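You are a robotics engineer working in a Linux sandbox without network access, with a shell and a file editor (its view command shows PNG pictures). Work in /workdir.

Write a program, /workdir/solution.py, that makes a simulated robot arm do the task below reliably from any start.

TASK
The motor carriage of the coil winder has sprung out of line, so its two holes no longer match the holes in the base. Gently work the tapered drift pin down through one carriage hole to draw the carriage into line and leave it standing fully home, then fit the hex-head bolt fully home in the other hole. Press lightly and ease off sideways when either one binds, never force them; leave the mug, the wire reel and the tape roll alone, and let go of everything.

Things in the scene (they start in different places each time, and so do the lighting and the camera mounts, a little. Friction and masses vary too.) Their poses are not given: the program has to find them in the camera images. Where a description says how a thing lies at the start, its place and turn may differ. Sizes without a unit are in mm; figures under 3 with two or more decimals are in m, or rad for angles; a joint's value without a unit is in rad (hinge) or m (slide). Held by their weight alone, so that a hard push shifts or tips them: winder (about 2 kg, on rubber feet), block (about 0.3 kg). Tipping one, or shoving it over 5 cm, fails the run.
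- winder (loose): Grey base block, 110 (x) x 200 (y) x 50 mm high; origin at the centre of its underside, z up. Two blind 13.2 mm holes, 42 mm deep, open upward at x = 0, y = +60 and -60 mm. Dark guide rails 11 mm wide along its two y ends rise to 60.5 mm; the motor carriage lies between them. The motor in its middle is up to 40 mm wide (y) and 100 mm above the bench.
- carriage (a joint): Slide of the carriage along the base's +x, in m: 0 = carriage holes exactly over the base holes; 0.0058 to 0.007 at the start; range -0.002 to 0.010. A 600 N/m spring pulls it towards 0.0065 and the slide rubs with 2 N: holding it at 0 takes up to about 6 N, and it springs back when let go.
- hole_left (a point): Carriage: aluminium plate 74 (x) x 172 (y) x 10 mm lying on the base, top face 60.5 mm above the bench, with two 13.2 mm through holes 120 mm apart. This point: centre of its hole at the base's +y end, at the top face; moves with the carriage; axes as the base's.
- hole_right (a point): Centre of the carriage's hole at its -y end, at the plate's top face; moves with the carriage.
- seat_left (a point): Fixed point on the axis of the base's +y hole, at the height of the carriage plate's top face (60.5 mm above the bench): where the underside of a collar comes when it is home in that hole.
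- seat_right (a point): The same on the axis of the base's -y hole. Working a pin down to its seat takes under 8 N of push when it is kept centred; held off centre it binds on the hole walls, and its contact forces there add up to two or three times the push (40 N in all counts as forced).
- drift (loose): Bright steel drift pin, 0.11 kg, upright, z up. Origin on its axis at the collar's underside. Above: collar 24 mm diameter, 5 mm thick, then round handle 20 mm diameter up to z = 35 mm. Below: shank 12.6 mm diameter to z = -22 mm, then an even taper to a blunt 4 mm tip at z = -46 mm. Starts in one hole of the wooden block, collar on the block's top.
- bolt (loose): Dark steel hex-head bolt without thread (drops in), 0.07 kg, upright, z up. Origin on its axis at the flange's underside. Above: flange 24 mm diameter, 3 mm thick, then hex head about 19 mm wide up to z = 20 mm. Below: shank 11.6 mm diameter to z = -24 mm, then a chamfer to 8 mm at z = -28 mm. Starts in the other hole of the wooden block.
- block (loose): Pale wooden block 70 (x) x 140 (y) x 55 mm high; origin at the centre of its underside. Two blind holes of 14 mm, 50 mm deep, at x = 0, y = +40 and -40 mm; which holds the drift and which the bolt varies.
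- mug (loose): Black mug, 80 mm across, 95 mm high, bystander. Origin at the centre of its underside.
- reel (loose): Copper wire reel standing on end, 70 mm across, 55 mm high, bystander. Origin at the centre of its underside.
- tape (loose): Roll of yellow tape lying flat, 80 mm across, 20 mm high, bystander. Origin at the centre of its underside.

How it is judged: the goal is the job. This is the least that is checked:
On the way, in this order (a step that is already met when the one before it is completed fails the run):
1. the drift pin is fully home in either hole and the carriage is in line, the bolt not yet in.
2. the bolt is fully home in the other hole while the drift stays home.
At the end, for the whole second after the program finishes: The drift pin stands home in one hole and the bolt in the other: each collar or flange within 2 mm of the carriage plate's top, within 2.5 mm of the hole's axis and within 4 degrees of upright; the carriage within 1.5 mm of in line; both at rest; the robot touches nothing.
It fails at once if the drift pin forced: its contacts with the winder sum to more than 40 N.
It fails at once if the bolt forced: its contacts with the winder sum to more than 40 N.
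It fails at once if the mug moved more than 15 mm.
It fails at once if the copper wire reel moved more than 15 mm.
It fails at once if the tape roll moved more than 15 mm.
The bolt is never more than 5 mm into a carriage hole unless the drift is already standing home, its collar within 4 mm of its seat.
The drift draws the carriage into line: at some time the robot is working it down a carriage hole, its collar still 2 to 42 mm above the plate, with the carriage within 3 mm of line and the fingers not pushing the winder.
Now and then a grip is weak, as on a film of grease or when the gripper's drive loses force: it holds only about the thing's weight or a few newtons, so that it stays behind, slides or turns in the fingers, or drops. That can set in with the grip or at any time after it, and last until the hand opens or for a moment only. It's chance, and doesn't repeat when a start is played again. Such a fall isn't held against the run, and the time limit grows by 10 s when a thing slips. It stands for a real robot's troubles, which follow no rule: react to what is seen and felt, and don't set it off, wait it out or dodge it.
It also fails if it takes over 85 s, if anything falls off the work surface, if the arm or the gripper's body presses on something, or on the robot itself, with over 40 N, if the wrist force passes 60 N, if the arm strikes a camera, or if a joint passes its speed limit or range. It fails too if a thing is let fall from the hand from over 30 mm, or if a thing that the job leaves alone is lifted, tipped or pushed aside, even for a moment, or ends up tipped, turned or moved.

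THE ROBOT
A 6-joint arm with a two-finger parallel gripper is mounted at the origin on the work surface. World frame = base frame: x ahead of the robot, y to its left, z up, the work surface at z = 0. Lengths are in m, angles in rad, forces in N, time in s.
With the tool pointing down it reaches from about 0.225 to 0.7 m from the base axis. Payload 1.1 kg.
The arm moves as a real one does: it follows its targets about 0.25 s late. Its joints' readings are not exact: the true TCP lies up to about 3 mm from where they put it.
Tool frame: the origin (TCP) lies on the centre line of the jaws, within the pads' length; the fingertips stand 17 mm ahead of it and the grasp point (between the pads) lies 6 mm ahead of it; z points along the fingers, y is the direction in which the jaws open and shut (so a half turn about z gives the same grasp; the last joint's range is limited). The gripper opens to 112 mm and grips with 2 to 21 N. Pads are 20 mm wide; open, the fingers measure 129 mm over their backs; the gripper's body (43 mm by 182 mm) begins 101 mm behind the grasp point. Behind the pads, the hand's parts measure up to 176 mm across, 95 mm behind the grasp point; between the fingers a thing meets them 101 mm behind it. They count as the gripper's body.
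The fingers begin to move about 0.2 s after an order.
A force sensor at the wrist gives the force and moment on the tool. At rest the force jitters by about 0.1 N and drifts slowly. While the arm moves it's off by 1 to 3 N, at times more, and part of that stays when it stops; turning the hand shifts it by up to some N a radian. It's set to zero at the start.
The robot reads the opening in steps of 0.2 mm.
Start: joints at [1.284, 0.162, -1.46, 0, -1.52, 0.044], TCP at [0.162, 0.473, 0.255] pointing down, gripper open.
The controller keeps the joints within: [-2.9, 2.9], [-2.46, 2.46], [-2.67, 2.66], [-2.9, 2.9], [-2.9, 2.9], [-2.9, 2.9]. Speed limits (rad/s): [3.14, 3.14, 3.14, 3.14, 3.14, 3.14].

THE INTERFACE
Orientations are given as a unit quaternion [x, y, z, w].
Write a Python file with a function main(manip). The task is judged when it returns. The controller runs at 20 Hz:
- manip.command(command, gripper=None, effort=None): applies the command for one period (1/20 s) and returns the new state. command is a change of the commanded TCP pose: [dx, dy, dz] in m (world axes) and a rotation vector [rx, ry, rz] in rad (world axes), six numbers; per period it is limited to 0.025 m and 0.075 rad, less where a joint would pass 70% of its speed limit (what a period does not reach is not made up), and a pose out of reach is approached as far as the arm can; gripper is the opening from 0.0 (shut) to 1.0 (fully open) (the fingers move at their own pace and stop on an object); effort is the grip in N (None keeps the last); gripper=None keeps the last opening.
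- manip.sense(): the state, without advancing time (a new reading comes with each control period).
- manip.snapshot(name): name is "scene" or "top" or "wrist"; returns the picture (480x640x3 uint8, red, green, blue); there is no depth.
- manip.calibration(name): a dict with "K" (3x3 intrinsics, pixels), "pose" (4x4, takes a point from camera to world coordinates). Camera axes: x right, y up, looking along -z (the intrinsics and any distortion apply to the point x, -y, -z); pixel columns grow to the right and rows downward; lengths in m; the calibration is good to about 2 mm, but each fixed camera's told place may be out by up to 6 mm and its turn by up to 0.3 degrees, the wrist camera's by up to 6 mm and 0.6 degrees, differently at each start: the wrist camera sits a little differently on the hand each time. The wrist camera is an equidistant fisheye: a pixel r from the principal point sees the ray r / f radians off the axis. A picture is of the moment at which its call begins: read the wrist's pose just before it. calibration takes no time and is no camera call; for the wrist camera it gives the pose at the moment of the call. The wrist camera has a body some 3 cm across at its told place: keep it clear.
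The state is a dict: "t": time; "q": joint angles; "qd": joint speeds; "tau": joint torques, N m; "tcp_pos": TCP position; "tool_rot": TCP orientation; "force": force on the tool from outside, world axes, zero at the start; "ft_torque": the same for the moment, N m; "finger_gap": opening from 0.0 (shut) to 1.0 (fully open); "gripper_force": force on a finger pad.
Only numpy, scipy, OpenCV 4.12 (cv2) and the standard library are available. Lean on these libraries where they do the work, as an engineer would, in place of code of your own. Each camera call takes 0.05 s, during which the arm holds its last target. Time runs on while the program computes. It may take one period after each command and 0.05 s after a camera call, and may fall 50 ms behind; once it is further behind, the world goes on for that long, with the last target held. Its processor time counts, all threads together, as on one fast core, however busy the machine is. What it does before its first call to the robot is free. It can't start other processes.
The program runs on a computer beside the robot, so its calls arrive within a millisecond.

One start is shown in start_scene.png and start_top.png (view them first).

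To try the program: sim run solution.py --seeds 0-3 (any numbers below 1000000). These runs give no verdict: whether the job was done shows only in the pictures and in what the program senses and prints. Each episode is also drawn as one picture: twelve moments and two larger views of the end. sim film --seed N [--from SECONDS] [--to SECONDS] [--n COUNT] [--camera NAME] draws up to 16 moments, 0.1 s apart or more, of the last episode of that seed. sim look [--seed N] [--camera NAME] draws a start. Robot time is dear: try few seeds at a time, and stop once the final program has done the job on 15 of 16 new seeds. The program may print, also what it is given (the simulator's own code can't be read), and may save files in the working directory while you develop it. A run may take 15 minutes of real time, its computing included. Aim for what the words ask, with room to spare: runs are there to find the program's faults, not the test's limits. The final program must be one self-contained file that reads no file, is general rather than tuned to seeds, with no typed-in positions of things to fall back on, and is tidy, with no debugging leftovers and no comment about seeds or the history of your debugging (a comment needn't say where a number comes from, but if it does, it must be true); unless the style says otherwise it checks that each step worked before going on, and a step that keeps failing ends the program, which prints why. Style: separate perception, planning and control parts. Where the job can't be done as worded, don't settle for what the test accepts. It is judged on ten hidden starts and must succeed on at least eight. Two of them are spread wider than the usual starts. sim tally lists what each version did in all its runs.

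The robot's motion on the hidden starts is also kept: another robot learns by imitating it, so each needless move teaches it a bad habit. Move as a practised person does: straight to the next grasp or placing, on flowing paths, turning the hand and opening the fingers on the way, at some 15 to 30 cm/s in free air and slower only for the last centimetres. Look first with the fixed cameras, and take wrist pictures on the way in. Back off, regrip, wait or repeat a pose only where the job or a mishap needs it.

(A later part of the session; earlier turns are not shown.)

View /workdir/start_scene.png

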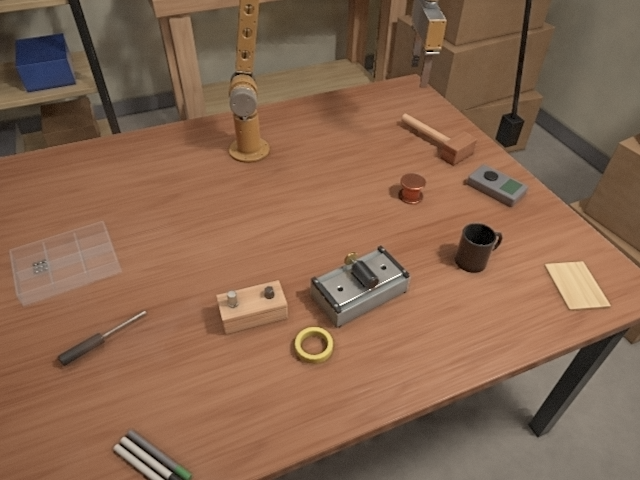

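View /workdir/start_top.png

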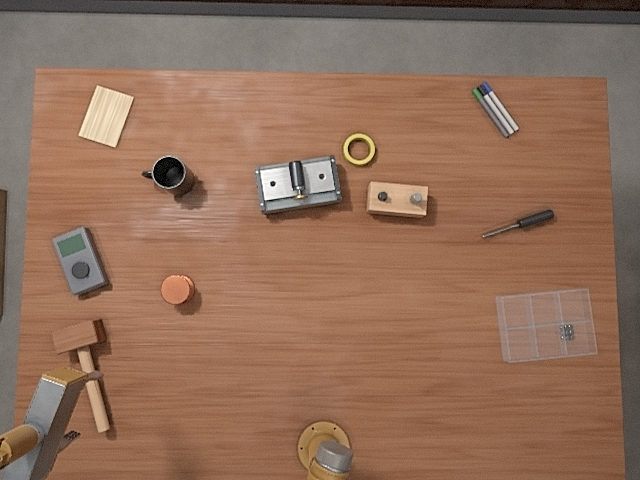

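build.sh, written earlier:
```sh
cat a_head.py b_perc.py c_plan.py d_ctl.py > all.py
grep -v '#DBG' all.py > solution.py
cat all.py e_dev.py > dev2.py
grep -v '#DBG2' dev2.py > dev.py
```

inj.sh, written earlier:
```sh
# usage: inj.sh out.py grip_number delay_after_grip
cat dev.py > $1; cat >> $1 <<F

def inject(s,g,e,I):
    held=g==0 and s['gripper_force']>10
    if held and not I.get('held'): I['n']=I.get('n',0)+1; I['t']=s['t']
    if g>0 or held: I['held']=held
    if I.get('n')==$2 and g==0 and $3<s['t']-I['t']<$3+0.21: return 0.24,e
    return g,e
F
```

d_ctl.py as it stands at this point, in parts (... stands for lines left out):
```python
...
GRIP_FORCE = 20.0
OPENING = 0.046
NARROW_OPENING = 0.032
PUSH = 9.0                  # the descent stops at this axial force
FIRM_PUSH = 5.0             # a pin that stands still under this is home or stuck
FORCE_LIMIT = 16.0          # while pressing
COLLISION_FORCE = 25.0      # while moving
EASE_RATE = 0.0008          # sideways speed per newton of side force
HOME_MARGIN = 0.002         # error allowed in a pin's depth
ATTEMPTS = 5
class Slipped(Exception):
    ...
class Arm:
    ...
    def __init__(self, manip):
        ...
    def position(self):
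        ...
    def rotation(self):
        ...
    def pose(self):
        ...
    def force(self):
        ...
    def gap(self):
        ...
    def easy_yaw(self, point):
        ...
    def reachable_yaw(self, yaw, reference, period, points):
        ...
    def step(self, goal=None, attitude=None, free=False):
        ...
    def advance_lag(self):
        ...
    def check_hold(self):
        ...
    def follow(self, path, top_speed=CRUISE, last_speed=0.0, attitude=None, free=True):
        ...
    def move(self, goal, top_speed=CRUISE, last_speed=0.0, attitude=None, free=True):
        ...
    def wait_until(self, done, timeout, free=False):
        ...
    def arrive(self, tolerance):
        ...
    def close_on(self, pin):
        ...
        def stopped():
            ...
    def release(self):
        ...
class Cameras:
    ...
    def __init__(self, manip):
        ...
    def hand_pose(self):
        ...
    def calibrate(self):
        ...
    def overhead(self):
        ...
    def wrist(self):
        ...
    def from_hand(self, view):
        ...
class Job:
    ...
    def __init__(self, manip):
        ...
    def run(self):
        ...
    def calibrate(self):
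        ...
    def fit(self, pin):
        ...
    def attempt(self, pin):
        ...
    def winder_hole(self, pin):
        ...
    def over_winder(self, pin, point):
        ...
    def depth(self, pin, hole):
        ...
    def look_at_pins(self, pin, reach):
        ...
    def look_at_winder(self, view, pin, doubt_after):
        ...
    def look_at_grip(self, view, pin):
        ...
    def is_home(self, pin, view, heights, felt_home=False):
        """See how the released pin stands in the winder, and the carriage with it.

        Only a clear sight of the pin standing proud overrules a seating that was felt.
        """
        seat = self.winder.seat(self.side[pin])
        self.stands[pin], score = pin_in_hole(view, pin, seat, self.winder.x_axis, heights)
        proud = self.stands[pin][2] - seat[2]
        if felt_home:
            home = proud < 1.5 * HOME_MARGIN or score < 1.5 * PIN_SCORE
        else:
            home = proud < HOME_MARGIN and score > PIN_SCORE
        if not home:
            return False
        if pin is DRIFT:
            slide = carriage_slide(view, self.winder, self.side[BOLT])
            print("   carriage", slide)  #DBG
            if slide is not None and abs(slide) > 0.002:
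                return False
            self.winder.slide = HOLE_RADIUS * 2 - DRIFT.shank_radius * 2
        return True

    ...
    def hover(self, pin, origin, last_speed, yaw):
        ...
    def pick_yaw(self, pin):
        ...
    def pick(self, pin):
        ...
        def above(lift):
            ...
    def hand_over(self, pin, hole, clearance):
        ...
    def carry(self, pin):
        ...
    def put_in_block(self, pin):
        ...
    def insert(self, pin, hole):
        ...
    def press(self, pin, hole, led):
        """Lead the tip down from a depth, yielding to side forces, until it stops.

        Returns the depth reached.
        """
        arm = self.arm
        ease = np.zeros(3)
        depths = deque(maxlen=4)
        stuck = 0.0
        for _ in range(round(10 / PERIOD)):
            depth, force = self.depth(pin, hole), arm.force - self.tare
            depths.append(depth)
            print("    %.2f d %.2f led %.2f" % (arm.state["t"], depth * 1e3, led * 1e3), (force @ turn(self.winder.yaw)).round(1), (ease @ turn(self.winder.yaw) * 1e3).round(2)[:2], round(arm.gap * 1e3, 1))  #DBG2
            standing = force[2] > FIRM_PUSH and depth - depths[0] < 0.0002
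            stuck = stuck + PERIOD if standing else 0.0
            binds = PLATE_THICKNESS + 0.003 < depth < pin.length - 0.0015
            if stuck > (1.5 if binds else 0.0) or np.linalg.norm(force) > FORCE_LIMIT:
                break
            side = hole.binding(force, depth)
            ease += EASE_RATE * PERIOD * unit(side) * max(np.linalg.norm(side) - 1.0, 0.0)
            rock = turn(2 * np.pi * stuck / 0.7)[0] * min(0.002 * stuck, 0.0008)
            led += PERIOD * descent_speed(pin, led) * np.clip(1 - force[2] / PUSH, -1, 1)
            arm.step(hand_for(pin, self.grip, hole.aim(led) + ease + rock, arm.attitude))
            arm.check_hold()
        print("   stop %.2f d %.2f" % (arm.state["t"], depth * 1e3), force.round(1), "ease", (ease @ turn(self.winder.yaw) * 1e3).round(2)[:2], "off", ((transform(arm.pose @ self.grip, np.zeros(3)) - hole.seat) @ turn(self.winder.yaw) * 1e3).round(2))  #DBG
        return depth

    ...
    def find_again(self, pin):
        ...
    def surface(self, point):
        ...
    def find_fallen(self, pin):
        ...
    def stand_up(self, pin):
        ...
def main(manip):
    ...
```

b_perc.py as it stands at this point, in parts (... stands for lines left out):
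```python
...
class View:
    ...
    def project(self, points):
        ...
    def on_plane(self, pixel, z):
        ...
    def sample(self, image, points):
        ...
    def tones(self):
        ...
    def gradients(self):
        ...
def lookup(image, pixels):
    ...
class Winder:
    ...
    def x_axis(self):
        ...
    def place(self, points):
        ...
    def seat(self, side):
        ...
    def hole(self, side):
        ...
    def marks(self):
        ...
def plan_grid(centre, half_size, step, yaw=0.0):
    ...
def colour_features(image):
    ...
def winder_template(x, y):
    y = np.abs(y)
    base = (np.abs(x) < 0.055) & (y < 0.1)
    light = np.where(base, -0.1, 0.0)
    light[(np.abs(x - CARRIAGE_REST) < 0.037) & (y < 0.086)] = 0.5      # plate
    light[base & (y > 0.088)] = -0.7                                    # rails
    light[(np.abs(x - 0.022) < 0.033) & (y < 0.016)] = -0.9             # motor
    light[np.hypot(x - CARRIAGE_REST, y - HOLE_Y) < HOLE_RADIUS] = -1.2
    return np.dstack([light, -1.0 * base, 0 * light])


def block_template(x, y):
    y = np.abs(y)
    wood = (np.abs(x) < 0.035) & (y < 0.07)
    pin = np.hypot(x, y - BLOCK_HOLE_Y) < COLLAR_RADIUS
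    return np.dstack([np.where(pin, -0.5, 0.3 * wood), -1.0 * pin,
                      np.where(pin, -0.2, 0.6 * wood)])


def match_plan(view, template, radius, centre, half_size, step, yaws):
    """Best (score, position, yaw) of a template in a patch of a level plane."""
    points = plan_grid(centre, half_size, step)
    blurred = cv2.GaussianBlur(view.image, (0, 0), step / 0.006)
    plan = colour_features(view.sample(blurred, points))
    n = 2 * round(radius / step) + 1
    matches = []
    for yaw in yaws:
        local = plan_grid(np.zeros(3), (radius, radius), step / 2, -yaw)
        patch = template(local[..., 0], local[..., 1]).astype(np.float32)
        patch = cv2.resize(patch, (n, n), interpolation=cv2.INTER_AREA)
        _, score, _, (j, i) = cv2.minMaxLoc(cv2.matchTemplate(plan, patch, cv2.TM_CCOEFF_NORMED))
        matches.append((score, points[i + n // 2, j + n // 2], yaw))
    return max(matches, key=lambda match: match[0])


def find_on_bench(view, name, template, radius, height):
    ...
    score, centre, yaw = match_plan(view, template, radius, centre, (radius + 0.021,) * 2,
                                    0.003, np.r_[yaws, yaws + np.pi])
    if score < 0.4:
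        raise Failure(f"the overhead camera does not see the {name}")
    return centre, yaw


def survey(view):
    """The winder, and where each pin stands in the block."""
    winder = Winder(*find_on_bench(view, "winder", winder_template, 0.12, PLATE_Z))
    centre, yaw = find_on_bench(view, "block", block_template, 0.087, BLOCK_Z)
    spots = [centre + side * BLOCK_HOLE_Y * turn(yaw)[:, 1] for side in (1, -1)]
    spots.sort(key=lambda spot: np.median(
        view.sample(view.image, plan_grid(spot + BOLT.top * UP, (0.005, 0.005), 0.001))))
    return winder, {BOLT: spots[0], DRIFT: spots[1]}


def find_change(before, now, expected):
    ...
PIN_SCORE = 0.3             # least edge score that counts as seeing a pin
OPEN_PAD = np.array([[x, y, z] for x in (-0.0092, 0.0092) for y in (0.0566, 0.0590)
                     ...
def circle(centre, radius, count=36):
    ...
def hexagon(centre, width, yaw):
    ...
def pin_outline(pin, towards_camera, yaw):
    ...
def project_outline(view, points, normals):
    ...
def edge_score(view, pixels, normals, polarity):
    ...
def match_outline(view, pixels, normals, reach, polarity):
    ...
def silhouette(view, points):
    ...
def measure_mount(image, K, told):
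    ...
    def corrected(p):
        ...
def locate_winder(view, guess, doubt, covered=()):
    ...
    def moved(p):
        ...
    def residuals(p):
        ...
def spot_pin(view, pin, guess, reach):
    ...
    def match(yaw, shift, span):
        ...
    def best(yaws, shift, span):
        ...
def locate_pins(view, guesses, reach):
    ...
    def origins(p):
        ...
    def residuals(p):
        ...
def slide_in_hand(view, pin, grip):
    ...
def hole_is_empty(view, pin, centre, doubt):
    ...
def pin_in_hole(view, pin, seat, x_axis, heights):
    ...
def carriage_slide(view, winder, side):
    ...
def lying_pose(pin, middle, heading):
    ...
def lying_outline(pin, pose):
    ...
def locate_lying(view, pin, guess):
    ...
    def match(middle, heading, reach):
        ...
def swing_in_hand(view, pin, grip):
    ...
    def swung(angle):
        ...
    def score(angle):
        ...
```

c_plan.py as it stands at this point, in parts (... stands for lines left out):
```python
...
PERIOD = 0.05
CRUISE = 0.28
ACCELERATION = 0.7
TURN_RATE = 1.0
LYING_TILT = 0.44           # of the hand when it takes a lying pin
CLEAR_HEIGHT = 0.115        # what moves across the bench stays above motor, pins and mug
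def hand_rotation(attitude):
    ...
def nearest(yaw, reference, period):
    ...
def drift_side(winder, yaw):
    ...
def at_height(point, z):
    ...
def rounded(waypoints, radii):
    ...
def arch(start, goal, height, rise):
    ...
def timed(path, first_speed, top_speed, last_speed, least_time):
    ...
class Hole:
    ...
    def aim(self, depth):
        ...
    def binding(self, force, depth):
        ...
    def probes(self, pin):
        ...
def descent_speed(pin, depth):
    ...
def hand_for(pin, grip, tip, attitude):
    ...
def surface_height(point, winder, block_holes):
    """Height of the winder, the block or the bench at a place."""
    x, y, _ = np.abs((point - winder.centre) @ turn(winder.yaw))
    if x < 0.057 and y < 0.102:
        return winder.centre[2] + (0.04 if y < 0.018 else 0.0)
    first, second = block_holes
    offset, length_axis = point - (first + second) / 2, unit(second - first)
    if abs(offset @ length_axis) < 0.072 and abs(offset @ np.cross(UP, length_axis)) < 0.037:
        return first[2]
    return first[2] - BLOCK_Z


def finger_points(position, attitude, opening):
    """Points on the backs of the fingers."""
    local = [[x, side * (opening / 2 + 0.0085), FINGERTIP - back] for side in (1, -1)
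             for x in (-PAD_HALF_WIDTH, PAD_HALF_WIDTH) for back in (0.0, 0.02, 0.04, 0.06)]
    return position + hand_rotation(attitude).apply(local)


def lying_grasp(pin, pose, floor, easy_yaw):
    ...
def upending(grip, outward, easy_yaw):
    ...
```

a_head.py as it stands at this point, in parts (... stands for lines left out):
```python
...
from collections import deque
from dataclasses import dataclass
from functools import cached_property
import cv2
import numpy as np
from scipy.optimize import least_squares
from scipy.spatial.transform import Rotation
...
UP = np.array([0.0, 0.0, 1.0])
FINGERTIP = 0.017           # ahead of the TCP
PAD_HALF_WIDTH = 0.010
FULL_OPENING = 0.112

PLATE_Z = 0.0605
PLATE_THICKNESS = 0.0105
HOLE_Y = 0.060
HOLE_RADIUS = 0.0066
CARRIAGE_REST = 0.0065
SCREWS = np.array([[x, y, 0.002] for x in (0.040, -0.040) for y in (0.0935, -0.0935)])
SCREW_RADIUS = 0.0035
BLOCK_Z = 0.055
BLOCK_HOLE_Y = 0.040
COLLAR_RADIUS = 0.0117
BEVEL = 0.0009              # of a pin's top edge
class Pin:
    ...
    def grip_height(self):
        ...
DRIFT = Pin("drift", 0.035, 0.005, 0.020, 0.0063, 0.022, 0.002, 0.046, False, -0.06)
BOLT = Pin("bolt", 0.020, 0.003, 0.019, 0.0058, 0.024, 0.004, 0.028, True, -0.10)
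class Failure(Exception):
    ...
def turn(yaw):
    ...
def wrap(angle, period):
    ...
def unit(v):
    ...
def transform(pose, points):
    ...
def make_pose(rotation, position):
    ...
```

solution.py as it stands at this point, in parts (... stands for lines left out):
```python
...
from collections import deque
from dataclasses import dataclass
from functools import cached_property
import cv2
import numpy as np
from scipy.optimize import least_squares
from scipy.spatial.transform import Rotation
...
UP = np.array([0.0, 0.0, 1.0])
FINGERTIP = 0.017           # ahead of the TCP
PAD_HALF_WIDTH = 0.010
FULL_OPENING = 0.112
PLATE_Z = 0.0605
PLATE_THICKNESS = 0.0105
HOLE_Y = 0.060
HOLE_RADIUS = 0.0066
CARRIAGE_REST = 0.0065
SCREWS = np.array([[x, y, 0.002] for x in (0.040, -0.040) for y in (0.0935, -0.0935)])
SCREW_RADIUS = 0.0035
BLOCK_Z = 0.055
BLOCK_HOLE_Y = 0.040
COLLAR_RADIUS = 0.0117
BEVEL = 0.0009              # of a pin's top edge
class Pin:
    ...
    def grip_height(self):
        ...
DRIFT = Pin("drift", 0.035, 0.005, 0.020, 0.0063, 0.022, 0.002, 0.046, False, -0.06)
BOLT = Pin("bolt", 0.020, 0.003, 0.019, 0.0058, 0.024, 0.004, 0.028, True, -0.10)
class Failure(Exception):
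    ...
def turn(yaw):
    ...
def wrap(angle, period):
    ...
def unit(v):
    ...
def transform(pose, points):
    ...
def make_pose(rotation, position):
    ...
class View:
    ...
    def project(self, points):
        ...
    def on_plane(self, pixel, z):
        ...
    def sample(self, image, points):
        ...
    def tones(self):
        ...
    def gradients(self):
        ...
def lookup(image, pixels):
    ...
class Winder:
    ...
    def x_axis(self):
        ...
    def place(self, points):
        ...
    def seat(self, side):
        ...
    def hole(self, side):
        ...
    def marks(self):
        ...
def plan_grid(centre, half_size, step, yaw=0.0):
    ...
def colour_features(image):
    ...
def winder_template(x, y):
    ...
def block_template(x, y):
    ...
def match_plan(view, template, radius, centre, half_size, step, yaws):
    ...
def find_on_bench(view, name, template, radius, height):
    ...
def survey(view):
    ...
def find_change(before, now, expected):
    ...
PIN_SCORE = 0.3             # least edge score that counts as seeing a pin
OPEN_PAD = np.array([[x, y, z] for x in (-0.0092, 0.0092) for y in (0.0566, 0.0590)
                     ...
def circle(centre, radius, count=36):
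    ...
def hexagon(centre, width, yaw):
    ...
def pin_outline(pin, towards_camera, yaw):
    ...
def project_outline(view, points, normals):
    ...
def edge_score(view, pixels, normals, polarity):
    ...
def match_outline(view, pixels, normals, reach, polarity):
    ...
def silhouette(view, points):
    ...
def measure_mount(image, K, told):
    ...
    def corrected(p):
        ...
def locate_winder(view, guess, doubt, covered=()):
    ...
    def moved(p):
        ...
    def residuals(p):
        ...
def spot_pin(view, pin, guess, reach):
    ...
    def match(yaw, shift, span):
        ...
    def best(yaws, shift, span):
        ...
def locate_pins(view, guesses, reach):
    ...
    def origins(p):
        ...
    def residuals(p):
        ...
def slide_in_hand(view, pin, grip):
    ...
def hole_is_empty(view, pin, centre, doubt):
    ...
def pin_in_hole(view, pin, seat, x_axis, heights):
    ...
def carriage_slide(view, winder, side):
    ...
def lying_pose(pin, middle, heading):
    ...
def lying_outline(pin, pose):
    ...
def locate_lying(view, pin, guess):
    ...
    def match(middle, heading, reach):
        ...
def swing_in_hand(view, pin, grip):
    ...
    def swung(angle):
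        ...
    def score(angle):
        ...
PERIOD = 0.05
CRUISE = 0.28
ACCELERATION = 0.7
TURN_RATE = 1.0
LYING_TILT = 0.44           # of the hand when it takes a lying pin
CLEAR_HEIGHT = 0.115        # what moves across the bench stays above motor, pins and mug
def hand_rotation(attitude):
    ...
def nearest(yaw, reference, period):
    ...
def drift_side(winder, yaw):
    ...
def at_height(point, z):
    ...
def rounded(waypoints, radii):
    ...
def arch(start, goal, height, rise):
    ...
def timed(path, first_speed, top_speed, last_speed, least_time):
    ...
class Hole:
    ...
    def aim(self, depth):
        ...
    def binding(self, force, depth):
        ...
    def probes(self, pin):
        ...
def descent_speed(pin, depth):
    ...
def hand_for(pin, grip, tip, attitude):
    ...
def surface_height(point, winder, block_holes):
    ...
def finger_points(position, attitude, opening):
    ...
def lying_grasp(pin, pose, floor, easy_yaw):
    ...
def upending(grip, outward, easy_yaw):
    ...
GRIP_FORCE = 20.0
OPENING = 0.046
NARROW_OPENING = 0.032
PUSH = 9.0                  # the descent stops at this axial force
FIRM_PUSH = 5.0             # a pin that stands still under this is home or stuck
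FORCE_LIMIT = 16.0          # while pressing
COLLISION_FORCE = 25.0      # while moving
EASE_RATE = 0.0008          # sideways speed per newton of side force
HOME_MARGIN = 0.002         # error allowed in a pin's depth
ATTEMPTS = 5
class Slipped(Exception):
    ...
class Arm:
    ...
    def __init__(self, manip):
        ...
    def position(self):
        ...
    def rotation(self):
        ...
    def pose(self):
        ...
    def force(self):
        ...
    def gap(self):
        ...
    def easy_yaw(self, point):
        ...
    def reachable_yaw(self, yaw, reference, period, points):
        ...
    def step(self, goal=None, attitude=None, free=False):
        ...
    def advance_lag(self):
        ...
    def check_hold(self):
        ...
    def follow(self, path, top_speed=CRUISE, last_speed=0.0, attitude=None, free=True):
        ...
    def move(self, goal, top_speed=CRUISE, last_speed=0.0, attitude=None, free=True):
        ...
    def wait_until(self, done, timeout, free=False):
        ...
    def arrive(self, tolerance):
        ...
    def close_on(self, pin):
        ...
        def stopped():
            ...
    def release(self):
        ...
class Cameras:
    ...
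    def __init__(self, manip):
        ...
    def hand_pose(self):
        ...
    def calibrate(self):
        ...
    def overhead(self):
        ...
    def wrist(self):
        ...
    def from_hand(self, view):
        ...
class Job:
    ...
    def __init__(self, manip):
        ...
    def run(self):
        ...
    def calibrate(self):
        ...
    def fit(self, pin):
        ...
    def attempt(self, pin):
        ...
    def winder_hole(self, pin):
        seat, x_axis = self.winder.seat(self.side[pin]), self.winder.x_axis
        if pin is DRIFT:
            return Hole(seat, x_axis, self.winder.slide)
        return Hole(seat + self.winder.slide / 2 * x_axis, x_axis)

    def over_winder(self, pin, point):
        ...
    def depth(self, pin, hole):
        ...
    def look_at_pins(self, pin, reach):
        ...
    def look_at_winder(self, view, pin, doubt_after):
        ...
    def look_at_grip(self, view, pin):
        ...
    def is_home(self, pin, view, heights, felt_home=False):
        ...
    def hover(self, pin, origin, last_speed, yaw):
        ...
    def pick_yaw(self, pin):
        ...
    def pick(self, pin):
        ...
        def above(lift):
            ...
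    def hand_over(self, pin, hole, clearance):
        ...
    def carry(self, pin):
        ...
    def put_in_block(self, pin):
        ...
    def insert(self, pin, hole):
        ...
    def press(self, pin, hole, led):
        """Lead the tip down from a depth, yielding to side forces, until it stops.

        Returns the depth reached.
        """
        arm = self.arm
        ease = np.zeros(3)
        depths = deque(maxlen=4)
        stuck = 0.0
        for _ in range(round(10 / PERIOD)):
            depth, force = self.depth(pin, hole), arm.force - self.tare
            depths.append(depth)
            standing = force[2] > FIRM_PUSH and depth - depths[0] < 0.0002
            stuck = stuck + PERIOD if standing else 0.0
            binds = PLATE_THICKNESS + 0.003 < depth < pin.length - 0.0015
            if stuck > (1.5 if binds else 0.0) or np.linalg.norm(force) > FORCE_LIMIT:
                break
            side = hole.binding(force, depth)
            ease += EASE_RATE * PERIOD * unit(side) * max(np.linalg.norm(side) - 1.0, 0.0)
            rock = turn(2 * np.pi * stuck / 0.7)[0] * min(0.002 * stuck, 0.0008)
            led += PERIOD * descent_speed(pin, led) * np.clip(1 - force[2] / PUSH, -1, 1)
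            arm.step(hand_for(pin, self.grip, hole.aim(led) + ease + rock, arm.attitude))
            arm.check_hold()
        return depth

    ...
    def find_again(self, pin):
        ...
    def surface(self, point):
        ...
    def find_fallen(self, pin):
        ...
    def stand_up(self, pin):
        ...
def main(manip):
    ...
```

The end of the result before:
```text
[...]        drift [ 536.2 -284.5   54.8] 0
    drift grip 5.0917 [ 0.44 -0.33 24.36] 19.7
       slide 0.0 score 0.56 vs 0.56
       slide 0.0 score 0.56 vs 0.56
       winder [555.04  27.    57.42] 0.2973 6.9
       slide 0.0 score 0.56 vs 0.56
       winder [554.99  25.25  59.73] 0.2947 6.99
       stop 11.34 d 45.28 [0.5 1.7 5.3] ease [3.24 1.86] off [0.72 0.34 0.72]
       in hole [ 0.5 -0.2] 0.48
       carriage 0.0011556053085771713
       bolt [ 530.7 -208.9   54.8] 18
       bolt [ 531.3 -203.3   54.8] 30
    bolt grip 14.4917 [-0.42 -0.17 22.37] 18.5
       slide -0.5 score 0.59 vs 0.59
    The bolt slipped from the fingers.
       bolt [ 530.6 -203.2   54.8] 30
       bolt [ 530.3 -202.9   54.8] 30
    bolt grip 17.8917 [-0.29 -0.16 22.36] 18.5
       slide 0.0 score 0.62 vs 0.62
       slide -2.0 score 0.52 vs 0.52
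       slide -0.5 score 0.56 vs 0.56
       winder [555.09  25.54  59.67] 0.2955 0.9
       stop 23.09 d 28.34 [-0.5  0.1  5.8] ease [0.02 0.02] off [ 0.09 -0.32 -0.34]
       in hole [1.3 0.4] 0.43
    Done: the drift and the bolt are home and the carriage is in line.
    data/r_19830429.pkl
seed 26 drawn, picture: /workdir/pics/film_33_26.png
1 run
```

```bash
cd /workdir; sh inj.sh i1.py 1 2.8; sh inj.sh i2.py 2 2.9
cat dev.py - > i3.py <<'E'
def inject(s,g,e,I):
    held=g==0
    if held and not I.get('held'): I['n']=I.get('n',0)+1
    I['held']=held
    return g,(2.0 if g==0 and I.get('n') in(1,2) else e)
E
sed 's/if stuck > (1.5 if binds else 0.0) or/if (pin is DRIFT and not hasattr(self,"x") and depth>.019 and not setattr(self,"x",1)) or stuck > (1.5 if binds else 0.0) or/' dev.py > i4.py
sed 's/        return Hole(seat + self.winder.slide \/ 2 \* x_axis, x_axis)/        return Hole(seat + np.array([0,-.005,0]), x_axis)/; s/return Hole(seat, x_axis, self.winder.slide)/return Hole(seat+.003*x_axis, x_axis, self.winder.slide)/' dev.py > i5.py
f(){ sim run $1 --seeds $2 | grep -vE "^ +(bolt|drift) \[|winder \[|picture|^1 run"; }; f i1.py 27 & f i2.py 28 > o2 & f i3.py 29 > o3 & f i4.py 30 >o4; wait; cat o2 o3 o4; f i5.py 31
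```

```text
seed 27: ran (28.05 s, 0.1 s of it while the program computed)
  peaks (forces smoothed over 0.04 s; joint_speed as a share of its limit): {'wrist_N': 9.54, 'joint_speed': 0.33}
  printed:
    drift grip 4.75 [ 0.54 -0.32 24.37] 19.7
       slide 0.0 score 0.54 vs 0.54
       slide 0.0 score 0.49 vs 0.49
       slide 0.0 score 0.46 vs 0.46
       stop 16.80 d 37.40 [-0.7 -1.2  9.4] ease [-4.22 -3.37] off [-1.02 -3.3   8.6 ]
       in hole [-0.4  0.3] 0.33
       carriage 0.0007782656377031145
    bolt grip 20.15 [-0.17 -0.41 22.4 ] 18.5
       slide 0.5 score 0.62 vs 0.62
       slide 0.0 score 0.51 vs 0.51
       slide -0.5 score 0.58 vs 0.58
       stop 25.50 d 27.31 [-0.7 -0.   5.2] ease [0. 0.] off [-0.29 -0.39  0.69]
       in hole [-0.2  2.4] 0.77
    Done: the drift and the bolt are home and the carriage is in line.
    data/r_19902225.pkl
seed 28: ran (22.3 s, 0.1 s of it while the program computed)
  peaks (forces smoothed over 0.04 s; joint_speed as a share of its limit): {'wrist_N': 5.7, 'joint_speed': 0.26}
  printed:
    drift grip 4.85 [ 0.42 -0.21 24.31] 19.7
       slide 0.0 score 0.58 vs 0.58
       slide 0.5 score 0.49 vs 0.49
       slide 0.5 score 0.49 vs 0.49
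       stop 11.30 d 47.10 [-0.5 -1.   5.3] ease [ 1.27 -0.28] off [ 0.02 -0.91 -1.1 ]
       in hole [-0.4  0.5] 0.4
       carriage 0.0009361782124541595
    bolt grip 14.95 [-0.42 -0.39 22.16] 18.5
       slide -0.5 score 0.61 vs 0.61
       slide 0.0 score 0.49 vs 0.49
       slide 0.0 score 0.52 vs 0.52
    The bolt slipped from the fingers.
       in hole [ 0.9 -1.1] 0.71
    Done: the drift and the bolt are home and the carriage is in line.
    data/r_19887756.pkl
seed 29: ran (23.19 s, 0.09 s of it while the program computed)
  peaks (forces smoothed over 0.04 s; joint_speed as a share of its limit): {'wrist_N': 5.19, 'joint_speed': 0.3}
  printed:
    drift grip 4.8417 [ 0.29  0.24 24.35] 19.9
       slide -0.5 score 0.58 vs 0.58
       slide 0.0 score 0.54 vs 0.54
       slide 0.0 score 0.51 vs 0.51
       stop 11.69 d 47.65 [ 0.5 -0.2  5.5] ease [ 1.51 -0.26] off [ 0.87 -0.52 -1.65]
       in hole [ 1.  -0.2] 0.42
       carriage 0.0013370480562173992
    bolt grip 15.0417 [-0.3  -0.17 22.33] 18.9
       slide 0.0 score 0.56 vs 0.56
       slide -1.0 score 0.48 vs 0.48
       slide -0.5 score 0.53 vs 0.53
       stop 20.64 d 29.56 [-0.5  0.3  5.1] ease [0. 0.] off [-0.12 -0.58 -1.56]
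       in hole [0.5 0. ] 0.66
    Done: the drift and the bolt are home and the carriage is in line.
    data/r_19897540.pkl
seed 30: ran (26.95 s, 0.1 s of it while the program computed)
  peaks (forces smoothed over 0.04 s; joint_speed as a share of its limit): {'wrist_N': 12.27, 'joint_speed': 0.34}
  printed:
    drift grip 5.05 [ 0.19 -0.09 24.3 ] 19.7
       slide 0.5 score 0.57 vs 0.57
       slide 0.5 score 0.50 vs 0.50
       slide -2.5 score 0.53 vs 0.51
       stop 9.65 d 19.64 [3.1 0.7 1.8] ease [0. 0.] off [ 2.36 -0.66 26.36]
       in hole [ 3.9 14.1] 0.31
    The drift is not home.
       in hole [ 6.8 28.9] 0.28
    drift grip 12.75 [ 2.63 -1.79 24.74] 19.9
       stop 15.60 d 32.52 [1.7 1.7 7.5] ease [1.84 3.91] off [ 1.65  1.72 13.48]
       in hole [0.8 1.6] 0.53
       carriage 0.001527152549118691
    bolt grip 18.95 [-0.29 -0.3  22.71] 18.5
       slide 0.0 score 0.66 vs 0.66
       slide -1.0 score 0.62 vs 0.62
       slide -1.0 score 0.52 vs 0.52
       stop 24.40 d 28.51 [-0.4 -0.3  5.6] ease [ 0.91 -0.07] off [ 0.31 -0.67 -0.51]
       in hole [0.2 2.5] 0.73
    Done: the drift and the bolt are home and the carriage is in line.
    data/r_19905729.pkl
seed 31: ran (27.29 s, 0.09 s of it while the program computed)
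  peaks (forces smoothed over 0.04 s; joint_speed as a share of its limit): {'wrist_N': 8.18, 'joint_speed': 0.31}
  printed:
    drift grip 4.9417 [ 0.65 -0.55 24.28] 19.7
       slide 0.5 score 0.57 vs 0.57
       slide 0.5 score 0.51 vs 0.51
       slide 0.5 score 0.53 vs 0.53
       stop 9.19 d 11.22 [-1.7  0.2  8.5] ease [-0.12  0.01] off [ 3.47 -0.65 34.78]
       slide 0.5 score 0.49 vs 0.49
       stop 14.29 d 45.61 [-1.1  2.9  5.3] ease [0.55 1.01] off [-0.38  0.11  0.39]
       in hole [0.4 0.5] 0.37
       carriage 0.0007133518268237033
    bolt grip 17.6417 [ 0.3  -0.09 22.16] 18.5
       slide 0.0 score 0.54 vs 0.54
       slide -1.0 score 0.44 vs 0.44
       slide 0.0 score 0.40 vs 0.40
       stop 20.94 d 0.27 [-0.8  0.4  5.7] ease [0. 0.] off [-0.24 -0.02 27.73]
       slide 0.0 score 0.43 vs 0.43
       stop 24.74 d 28.08 [-0.4  3.3  5.7] ease [1.78 2.04] off [ 0.9   1.19 -0.08]
       in hole [ 0.3 -1. ] 0.71
    Done: the drift and the bolt are home and the carriage is in line.
    data/r_19940996.pkl
```

```bash
cd /workdir; python3 - <<'E'
def rep(s,a,b):
    assert s.count(a)==1,(s.count(a),a); return s.replace(a,b)
s=open('d_ctl.py').read()
s=rep(s,'''        depths = deque(maxlen=4)
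        stuck = 0.0
''','''        deepest, stuck = -np.inf, 0.0
''')
s=rep(s,"            depths.append(depth)\n","")
s=rep(s,'''            standing = force[2] > FIRM_PUSH and depth - depths[0] < 0.0002
            stuck = stuck + PERIOD if standing else 0.0
''','''            if depth > deepest + 0.0003:
                deepest, stuck = depth, 0.0
            elif force[2] > FIRM_PUSH:
                stuck += PERIOD
''')
s=rep(s,"depth < pin.length - 0.0015\n","depth < pin.length - HOME_MARGIN\n")
s=rep(s,"(1.5 if binds else 0.0)","(1.5 if binds else PERIOD)")
s=rep(s,"min(0.002 * stuck, 0.0008)","min(0.002 * stuck, 0.0008) * binds")
s=rep(s,"proud < 1.5 * HOME_MARGIN","proud < 2 * HOME_MARGIN")
open('d_ctl.py','w').write(s)
E
sh build.sh; grep -v '#DBG' all.py > per.py; for s in $(seq 100 129); do p=$(sim look --seed $s --camera top | cut -d' ' -f2); cp $p data/top_$s.png; done
cat > t14.py <<'E'
from per import *
import pickle,glob
s,d=pickle.load(open(sorted(glob.glob('data/d0*'))[0],'rb')); c=d['top'][1]; O=[]
for f in sorted(glob.glob('data/top_*')):
    v=View(np.ascontiguousarray(cv2.imread(f)[:,:,::-1]),c['K'],c['pose'],False); w,st=survey(v)
    sc=[match_plan(v,winder_template,.12,w.centre,(.141,)*2,.003,[w.yaw+k])[0] for k in(0,np.pi)]
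    b=(st[DRIFT]+st[BOLT])/2; a=np.radians(np.arange(0,180,12)); s1=match_plan(v,block_template,.087,np.array([.42,0,.055]),(.42,.66),.008,a)[0]
    im=v.image.copy(); x,y=v.project(b).astype(int); im[y-25:y+25,x-40:x+40]=im[y-75:y-25,x-40:x+40] if 0 else np.median(im.reshape(-1,3),0)
    s2=match_plan(View(im,v.K,v.pose,False),block_template,.087,np.array([.42,0,.055]),(.42,.66),.008,a)[0]
    print(f[-7:-4],w.centre[:2].round(2),round(np.degrees(wrap(w.yaw,2*np.pi))),np.round(sc,2),b[:2].round(2),round(s1,2),round(s2,2),[int(np.median(v.sample(v.image, plan_grid(p + BOLT.top * UP, (0.005, 0.005), 0.001)))) for p in st.values()])
L,P=pickle.load(open('data/r_19897540.pkl','rb'))
t=np.array([s['t'] for *_,s in L]);p=np.array([s['tcp_pos'] for *_,s in L]);sp=np.linalg.norm(np.diff(p,axis=0),axis=1)/np.diff(t)
im=np.full((700,1500,3),255,np.uint8)
cv2.polylines(im,[np.int32(np.c_[t[1:]*60,340-sp*1000])],False,(0,0,0)); cv2.polylines(im,[np.int32(np.c_[t*60,340-p[:,2]*1000])],False,(0,0,255))
cv2.polylines(im,[np.int32(np.c_[900-p[:,1]*1600,800-p[:,2]*1600])],False,(255,0,0)); cv2.imwrite('m.png',im)
E
python3 t14.py
```

View /workdir/m.png

```text
100 [0.62 0.01] -18 [0.67 0.63] [ 0.59 -0.3 ] 0.79 0.44 [99, 188]
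101 [0.56 0.06] 9 [0.83 0.77] [ 0.54 -0.21] 0.71 0.43 [88, 186]
102 [0.55 0.21] -3 [0.79 0.73] [ 0.55 -0.08] 0.68 0.46 [109, 188]
103 [0.61 0.01] 24 [0.83 0.76] [ 0.57 -0.29] 0.76 0.48 [83, 194]
104 [0.55 0.16] -15 [0.8  0.75] [ 0.52 -0.16] 0.74 0.46 [115, 184]
105 [0.63 0.15] 6 [0.74 0.66] [ 0.56 -0.19] 0.6 0.44 [71, 136]
106 [0.57 0.13] 6 [0.83 0.76] [ 0.5  -0.14] 0.65 0.48 [73, 176]
107 [0.5  0.08] 18 [0.81 0.74] [ 0.44 -0.24] 0.69 0.47 [69, 181]
108 [0.66 0.04] -3 [0.74 0.62] [ 0.56 -0.29] 0.7 0.47 [61, 153]
109 [0.51 0.13] -3 [0.81 0.74] [ 0.45 -0.25] 0.74 0.45 [101, 210]
110 [0.55 0.04] 6 [0.81 0.74] [ 0.53 -0.31] 0.47 0.43 [133, 248]
111 [ 0.63 -0.04] 15 [0.86 0.78] [ 0.6  -0.28] 0.5 0.43 [80, 169]
112 [0.6  0.14] -21 [0.77 0.71] [ 0.6 -0.2] 0.44 0.43 [60, 146]
113 [ 0.58 -0.07] 12 [0.81 0.75] [ 0.63 -0.34] 0.72 0.45 [98, 182]
114 [ 0.66 -0.02] 15 [0.77 0.71] [ 0.62 -0.29] 0.6 0.46 [69, 143]
115 [0.55 0.09] 24 [0.82 0.73] [ 0.48 -0.23] 0.75 0.43 [64, 131]
Traceback (most recent call last):
  File "/workdir/t14.py", line 5, in <module>
    v=View(np.ascontiguousarray(cv2.imread(f)[:,:,::-1]),c['K'],c['pose'],False); w,st=survey(v)
                                                                                       ~~~~~~^^^
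  File "/workdir/per.py", line 224, in survey
    centre, yaw = find_on_bench(view, "block", block_template, 0.087, BLOCK_Z)
                  ~~~~~~~~~~~~~^^^^^^^^^^^^^^^^^^^^^^^^^^^^^^^^^^^^^^^^^^^^^^^
  File "/workdir/per.py", line 217, in find_on_bench
    raise Failure(f"the overhead camera does not see the {name}")
per.Failure: the overhead camera does not see the block
```

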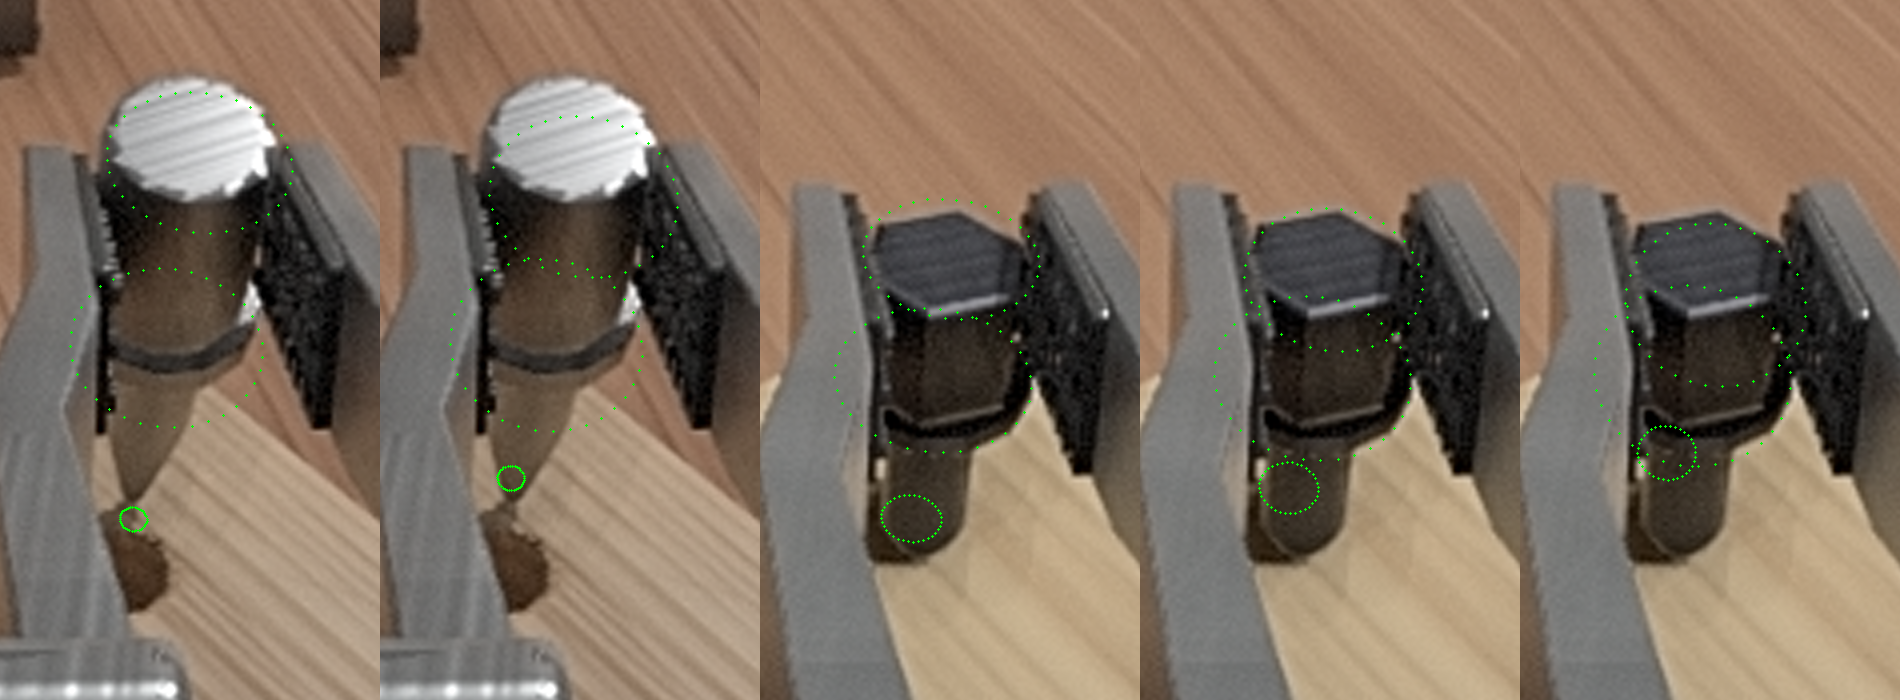

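```bash
cd /workdir; python3 -c "
import cv2,numpy as np
I=[cv2.imread(f'data/top_{i}.png') for i in (110,111,112,116,114,105)]
cv2.imwrite('m.png',np.vstack([np.hstack(I[0:3]),np.hstack(I[3:6])]))"
```

View /workdir/m.png

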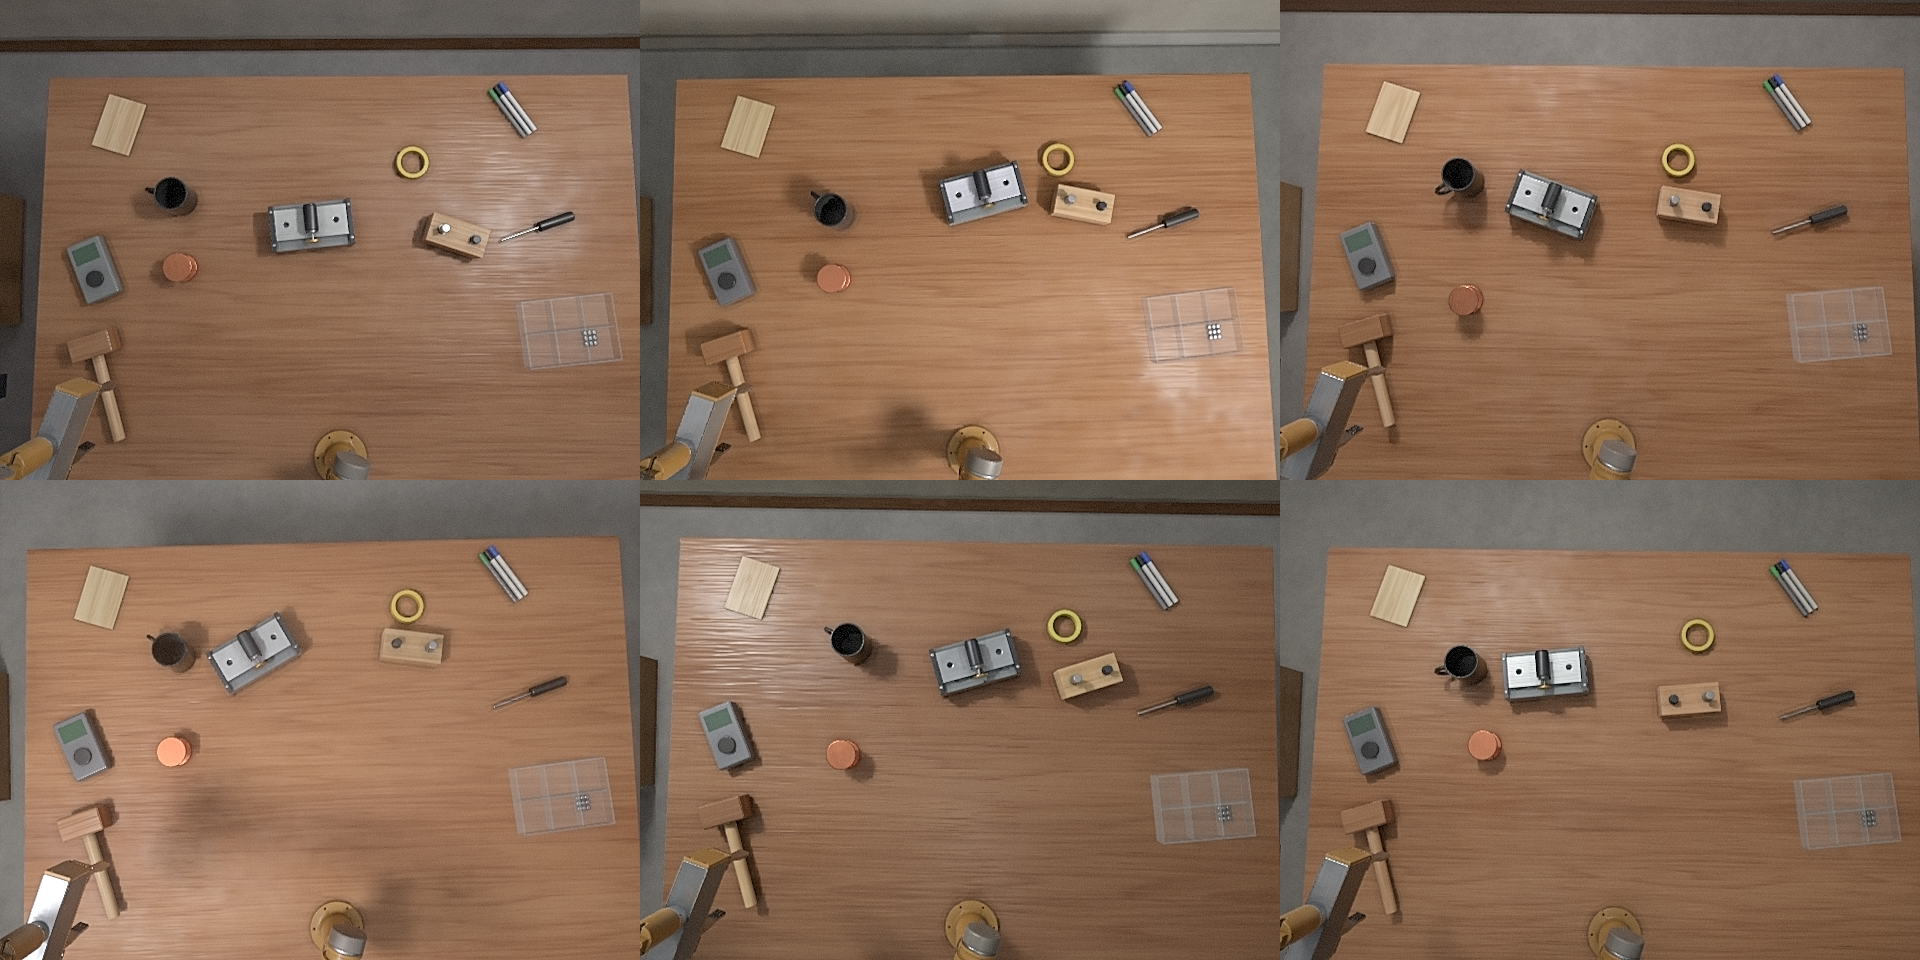

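```bash
cd /workdir; python3 - <<'E'
def rep(s,a,b):
    assert s.count(a)==1,(s.count(a),a); return s.replace(a,b)
def cut(s,a,b,new):
    i=s.index(a); j=s.index(b,i) if b else len(s); return s[:i]+new+s[j:]
s=open('b_perc.py').read()
s=cut(s,'def match_plan','def survey','''def match_plan(view, template, size, centre, half_size, step, yaws):
    """Best (score, position, yaw) of a template in a patch of a level plane.

    Only the thing's footprint, of the given size, and a narrow rim around it are compared.
    """
    window = np.array(size) / 2 + 0.010
    radius = np.linalg.norm(window)
    points = plan_grid(centre, np.add(half_size, radius), step)
    blurred = cv2.GaussianBlur(view.image, (0, 0), step / 0.006)
    plan = colour_features(view.sample(blurred, points))
    n = 2 * round(radius / step) + 1
    matches = []
    for yaw in yaws:
        x, y, _ = cv2.split(plan_grid(np.zeros(3), [step * (n // 2)] * 2, step / 2, -yaw))
        patch = cv2.resize(template(x, y).astype(np.float32), (n, n), interpolation=cv2.INTER_AREA)
        mask = ((np.abs(x) < window[0]) & (np.abs(y) < window[1]))[::2, ::2].astype(np.uint8)
        scores = cv2.matchTemplate(plan, patch, cv2.TM_CCOEFF_NORMED, mask=mask)
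        _, score, _, (j, i) = cv2.minMaxLoc(np.nan_to_num(scores, posinf=0.0))
        matches.append((score, points[i + n // 2, j + n // 2], yaw))
    return max(matches, key=lambda match: match[0])


def find_on_bench(view, name, template, size, height):
    """Position and yaw of a thing anywhere in the arm's reach."""
    _, centre, yaw = match_plan(view, template, size, np.array([0.47, 0.0, height]),
                                (0.27, 0.52), 0.009, np.radians(np.arange(0, 180, 15)))
    yaws = yaw + np.radians(np.arange(-9, 10, 3))
    score, centre, yaw = match_plan(view, template, size, centre, (0.021, 0.021), 0.003,
                                    np.r_[yaws, yaws + np.pi])
    print("   survey", name, round(score, 2))  #DBG
    if score < 0.4:
        raise Failure(f"the overhead camera does not see the {name}")
    return centre, yaw


''')
s=rep(s,"winder_template, 0.12, PLATE_Z","winder_template, WINDER_SIZE, PLATE_Z"); s=rep(s,"block_template, 0.087, BLOCK_Z","block_template, BLOCK_SIZE, BLOCK_Z")
s=rep(s,"(np.abs(x) < 0.055) & (y < 0.1)","(np.abs(x) < WINDER_SIZE[0] / 2) & (y < WINDER_SIZE[1] / 2)")
s=rep(s,"(np.abs(x) < 0.035) & (y < 0.07)","(np.abs(x) < BLOCK_SIZE[0] / 2) & (y < BLOCK_SIZE[1] / 2)")
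s=rep(s,"np.where(pin, -0.5, 0.3 * wood)","np.where(pin, -0.2, 0.3 * wood)")
open('b_perc.py','w').write(s)
s=open('a_head.py').read()
s=rep(s,"PLATE_Z =","WINDER_SIZE = np.array([0.110, 0.200])\nPLATE_Z ="); s=rep(s,"BLOCK_Z =","BLOCK_SIZE = np.array([0.070, 0.140])\nBLOCK_Z =")
open('a_head.py','w').write(s)
s=open('c_plan.py').read()
s=cut(s,'    x, y, _ = np.abs((point - winder','def finger_points','''    local = np.abs((point - winder.centre) @ turn(winder.yaw))[:2]
    if np.all(local < WINDER_SIZE / 2 + 0.002):
        return MOTOR_Z if local[1] < MOTOR_WIDTH / 2 else winder.centre[2]
    first, second = block_holes
    length_axis = unit(second - first)
    local = np.abs([np.cross(UP, length_axis), length_axis] @ (point - (first + second) / 2))
    return first[2] if np.all(local < BLOCK_SIZE / 2 + 0.002) else first[2] - BLOCK_Z


''')
open('c_plan.py','w').write(s)
s=open('a_head.py').read()
s=rep(s,"HOLE_Y = 0.060\n","MOTOR_Z = 0.100\nMOTOR_WIDTH = 0.040\nHOLE_Y = 0.060\n")
open('a_head.py','w').write(s)
s=open('t14.py').read()
s=s.replace("winder_template,.12,w.centre,(.141,)*2","winder_template,WINDER_SIZE,w.centre,(.021,)*2").replace(".087,np.array([.42,0,.055]),(.42,.66),.008","BLOCK_SIZE,np.array([.47,0,.055]),(.27,.52),.009").replace("180,12","180,15").replace("w,st=survey(v)","t=time.process_time();w,st=survey(v);t=time.process_time()-t").replace("import pickle","import time,pickle").replace("print(f[-7:-4],","print(f[-7:-4],round(t,2),")
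open('t14.py','w').write(s)
E
sh build.sh; grep -v '#DBG' all.py > per.py; python3 t14.py
```

View /workdir/m.png

```text
100 0.42 [0.62 0.01] -18 [0.76 0.63] [ 0.59 -0.29] 0.67 0.4 [100, 185]
101 0.39 [0.56 0.06] 9 [0.79 0.63] [ 0.54 -0.21] 0.61 0.36 [85, 186]
102 0.37 [0.55 0.21] -3 [0.73 0.61] [ 0.55 -0.08] 0.58 0.35 [108, 191]
103 0.39 [0.61 0.01] 24 [0.8  0.64] [ 0.57 -0.28] 0.61 0.36 [83, 194]
104 0.38 [0.55 0.16] -15 [0.74 0.61] [ 0.52 -0.16] 0.65 0.38 [113, 184]
105 0.38 [0.63 0.15] 6 [0.7  0.53] [ 0.57 -0.19] 0.57 0.46 [69, 138]
106 0.39 [0.57 0.13] 6 [0.75 0.61] [ 0.5  -0.14] 0.62 0.37 [73, 176]
107 0.39 [0.51 0.08] 18 [0.76 0.63] [ 0.44 -0.24] 0.61 0.4 [69, 181]
108 0.38 [0.66 0.04] -3 [0.71 0.57] [ 0.56 -0.29] 0.67 0.38 [60, 154]
109 0.38 [0.51 0.13] -6 [0.76 0.62] [ 0.45 -0.25] 0.69 0.35 [100, 211]
110 0.38 [0.55 0.04] 6 [0.74 0.61] [ 0.53 -0.31] 0.49 0.36 [133, 248]
111 0.38 [ 0.63 -0.04] 15 [0.79 0.63] [ 0.6  -0.28] 0.55 0.36 [80, 167]
112 0.37 [0.6  0.14] -21 [0.72 0.58] [ 0.6  -0.19] 0.56 0.37 [60, 148]
113 0.38 [ 0.59 -0.07] 12 [0.78 0.65] [ 0.63 -0.34] 0.62 0.41 [98, 181]
114 0.38 [ 0.66 -0.02] 15 [0.7  0.56] [ 0.62 -0.29] 0.66 0.39 [67, 144]
115 0.38 [0.54 0.09] 24 [0.78 0.61] [ 0.48 -0.23] 0.7 0.35 [63, 130]
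116 0.38 [0.68 0.18] 30 [0.78 0.63] [ 0.69 -0.2 ] 0.62 0.42 [90, 151]
117 0.37 [ 0.47 -0.05] -3 [0.73 0.6 ] [ 0.4  -0.31] 0.64 0.35 [87, 182]
118 0.4 [0.66 0.09] -6 [0.72 0.61] [ 0.58 -0.26] 0.67 0.37 [74, 140]
119 0.39 [0.52 0.02] -12 [0.79 0.66] [ 0.42 -0.32] 0.66 0.41 [98, 191]
120 0.38 [0.5  0.12] 15 [0.82 0.68] [ 0.46 -0.13] 0.64 0.45 [91, 196]
121 0.37 [0.59 0.02] 9 [0.74 0.6 ] [ 0.59 -0.27] 0.66 0.39 [65, 135]
122 0.37 [0.69 0.03] -9 [0.67 0.53] [ 0.65 -0.21] 0.59 0.41 [66, 132]
123 0.38 [0.68 0.11] -12 [0.7  0.54] [ 0.67 -0.11] 0.62 0.4 [86, 163]
124 0.38 [0.67 0.18] 18 [0.77 0.61] [ 0.67 -0.19] 0.72 0.33 [96, 189]
125 0.39 [0.68 0.12] -9 [0.68 0.55] [ 0.66 -0.17] 0.66 0.38 [80, 149]
126 0.39 [0.62 0.1 ] 30 [0.7  0.58] [ 0.6  -0.24] 0.67 0.35 [94, 174]
127 0.39 [ 0.48 -0.04] 27 [0.7  0.57] [ 0.48 -0.28] 0.68 0.4 [92, 160]
128 0.39 [0.7  0.14] 0 [0.76 0.61] [ 0.67 -0.13] 0.64 0.37 [93, 170]
129 0.39 [ 0.52 -0.01] 27 [0.77 0.65] [ 0.54 -0.26] 0.58 0.33 [70, 144]
```

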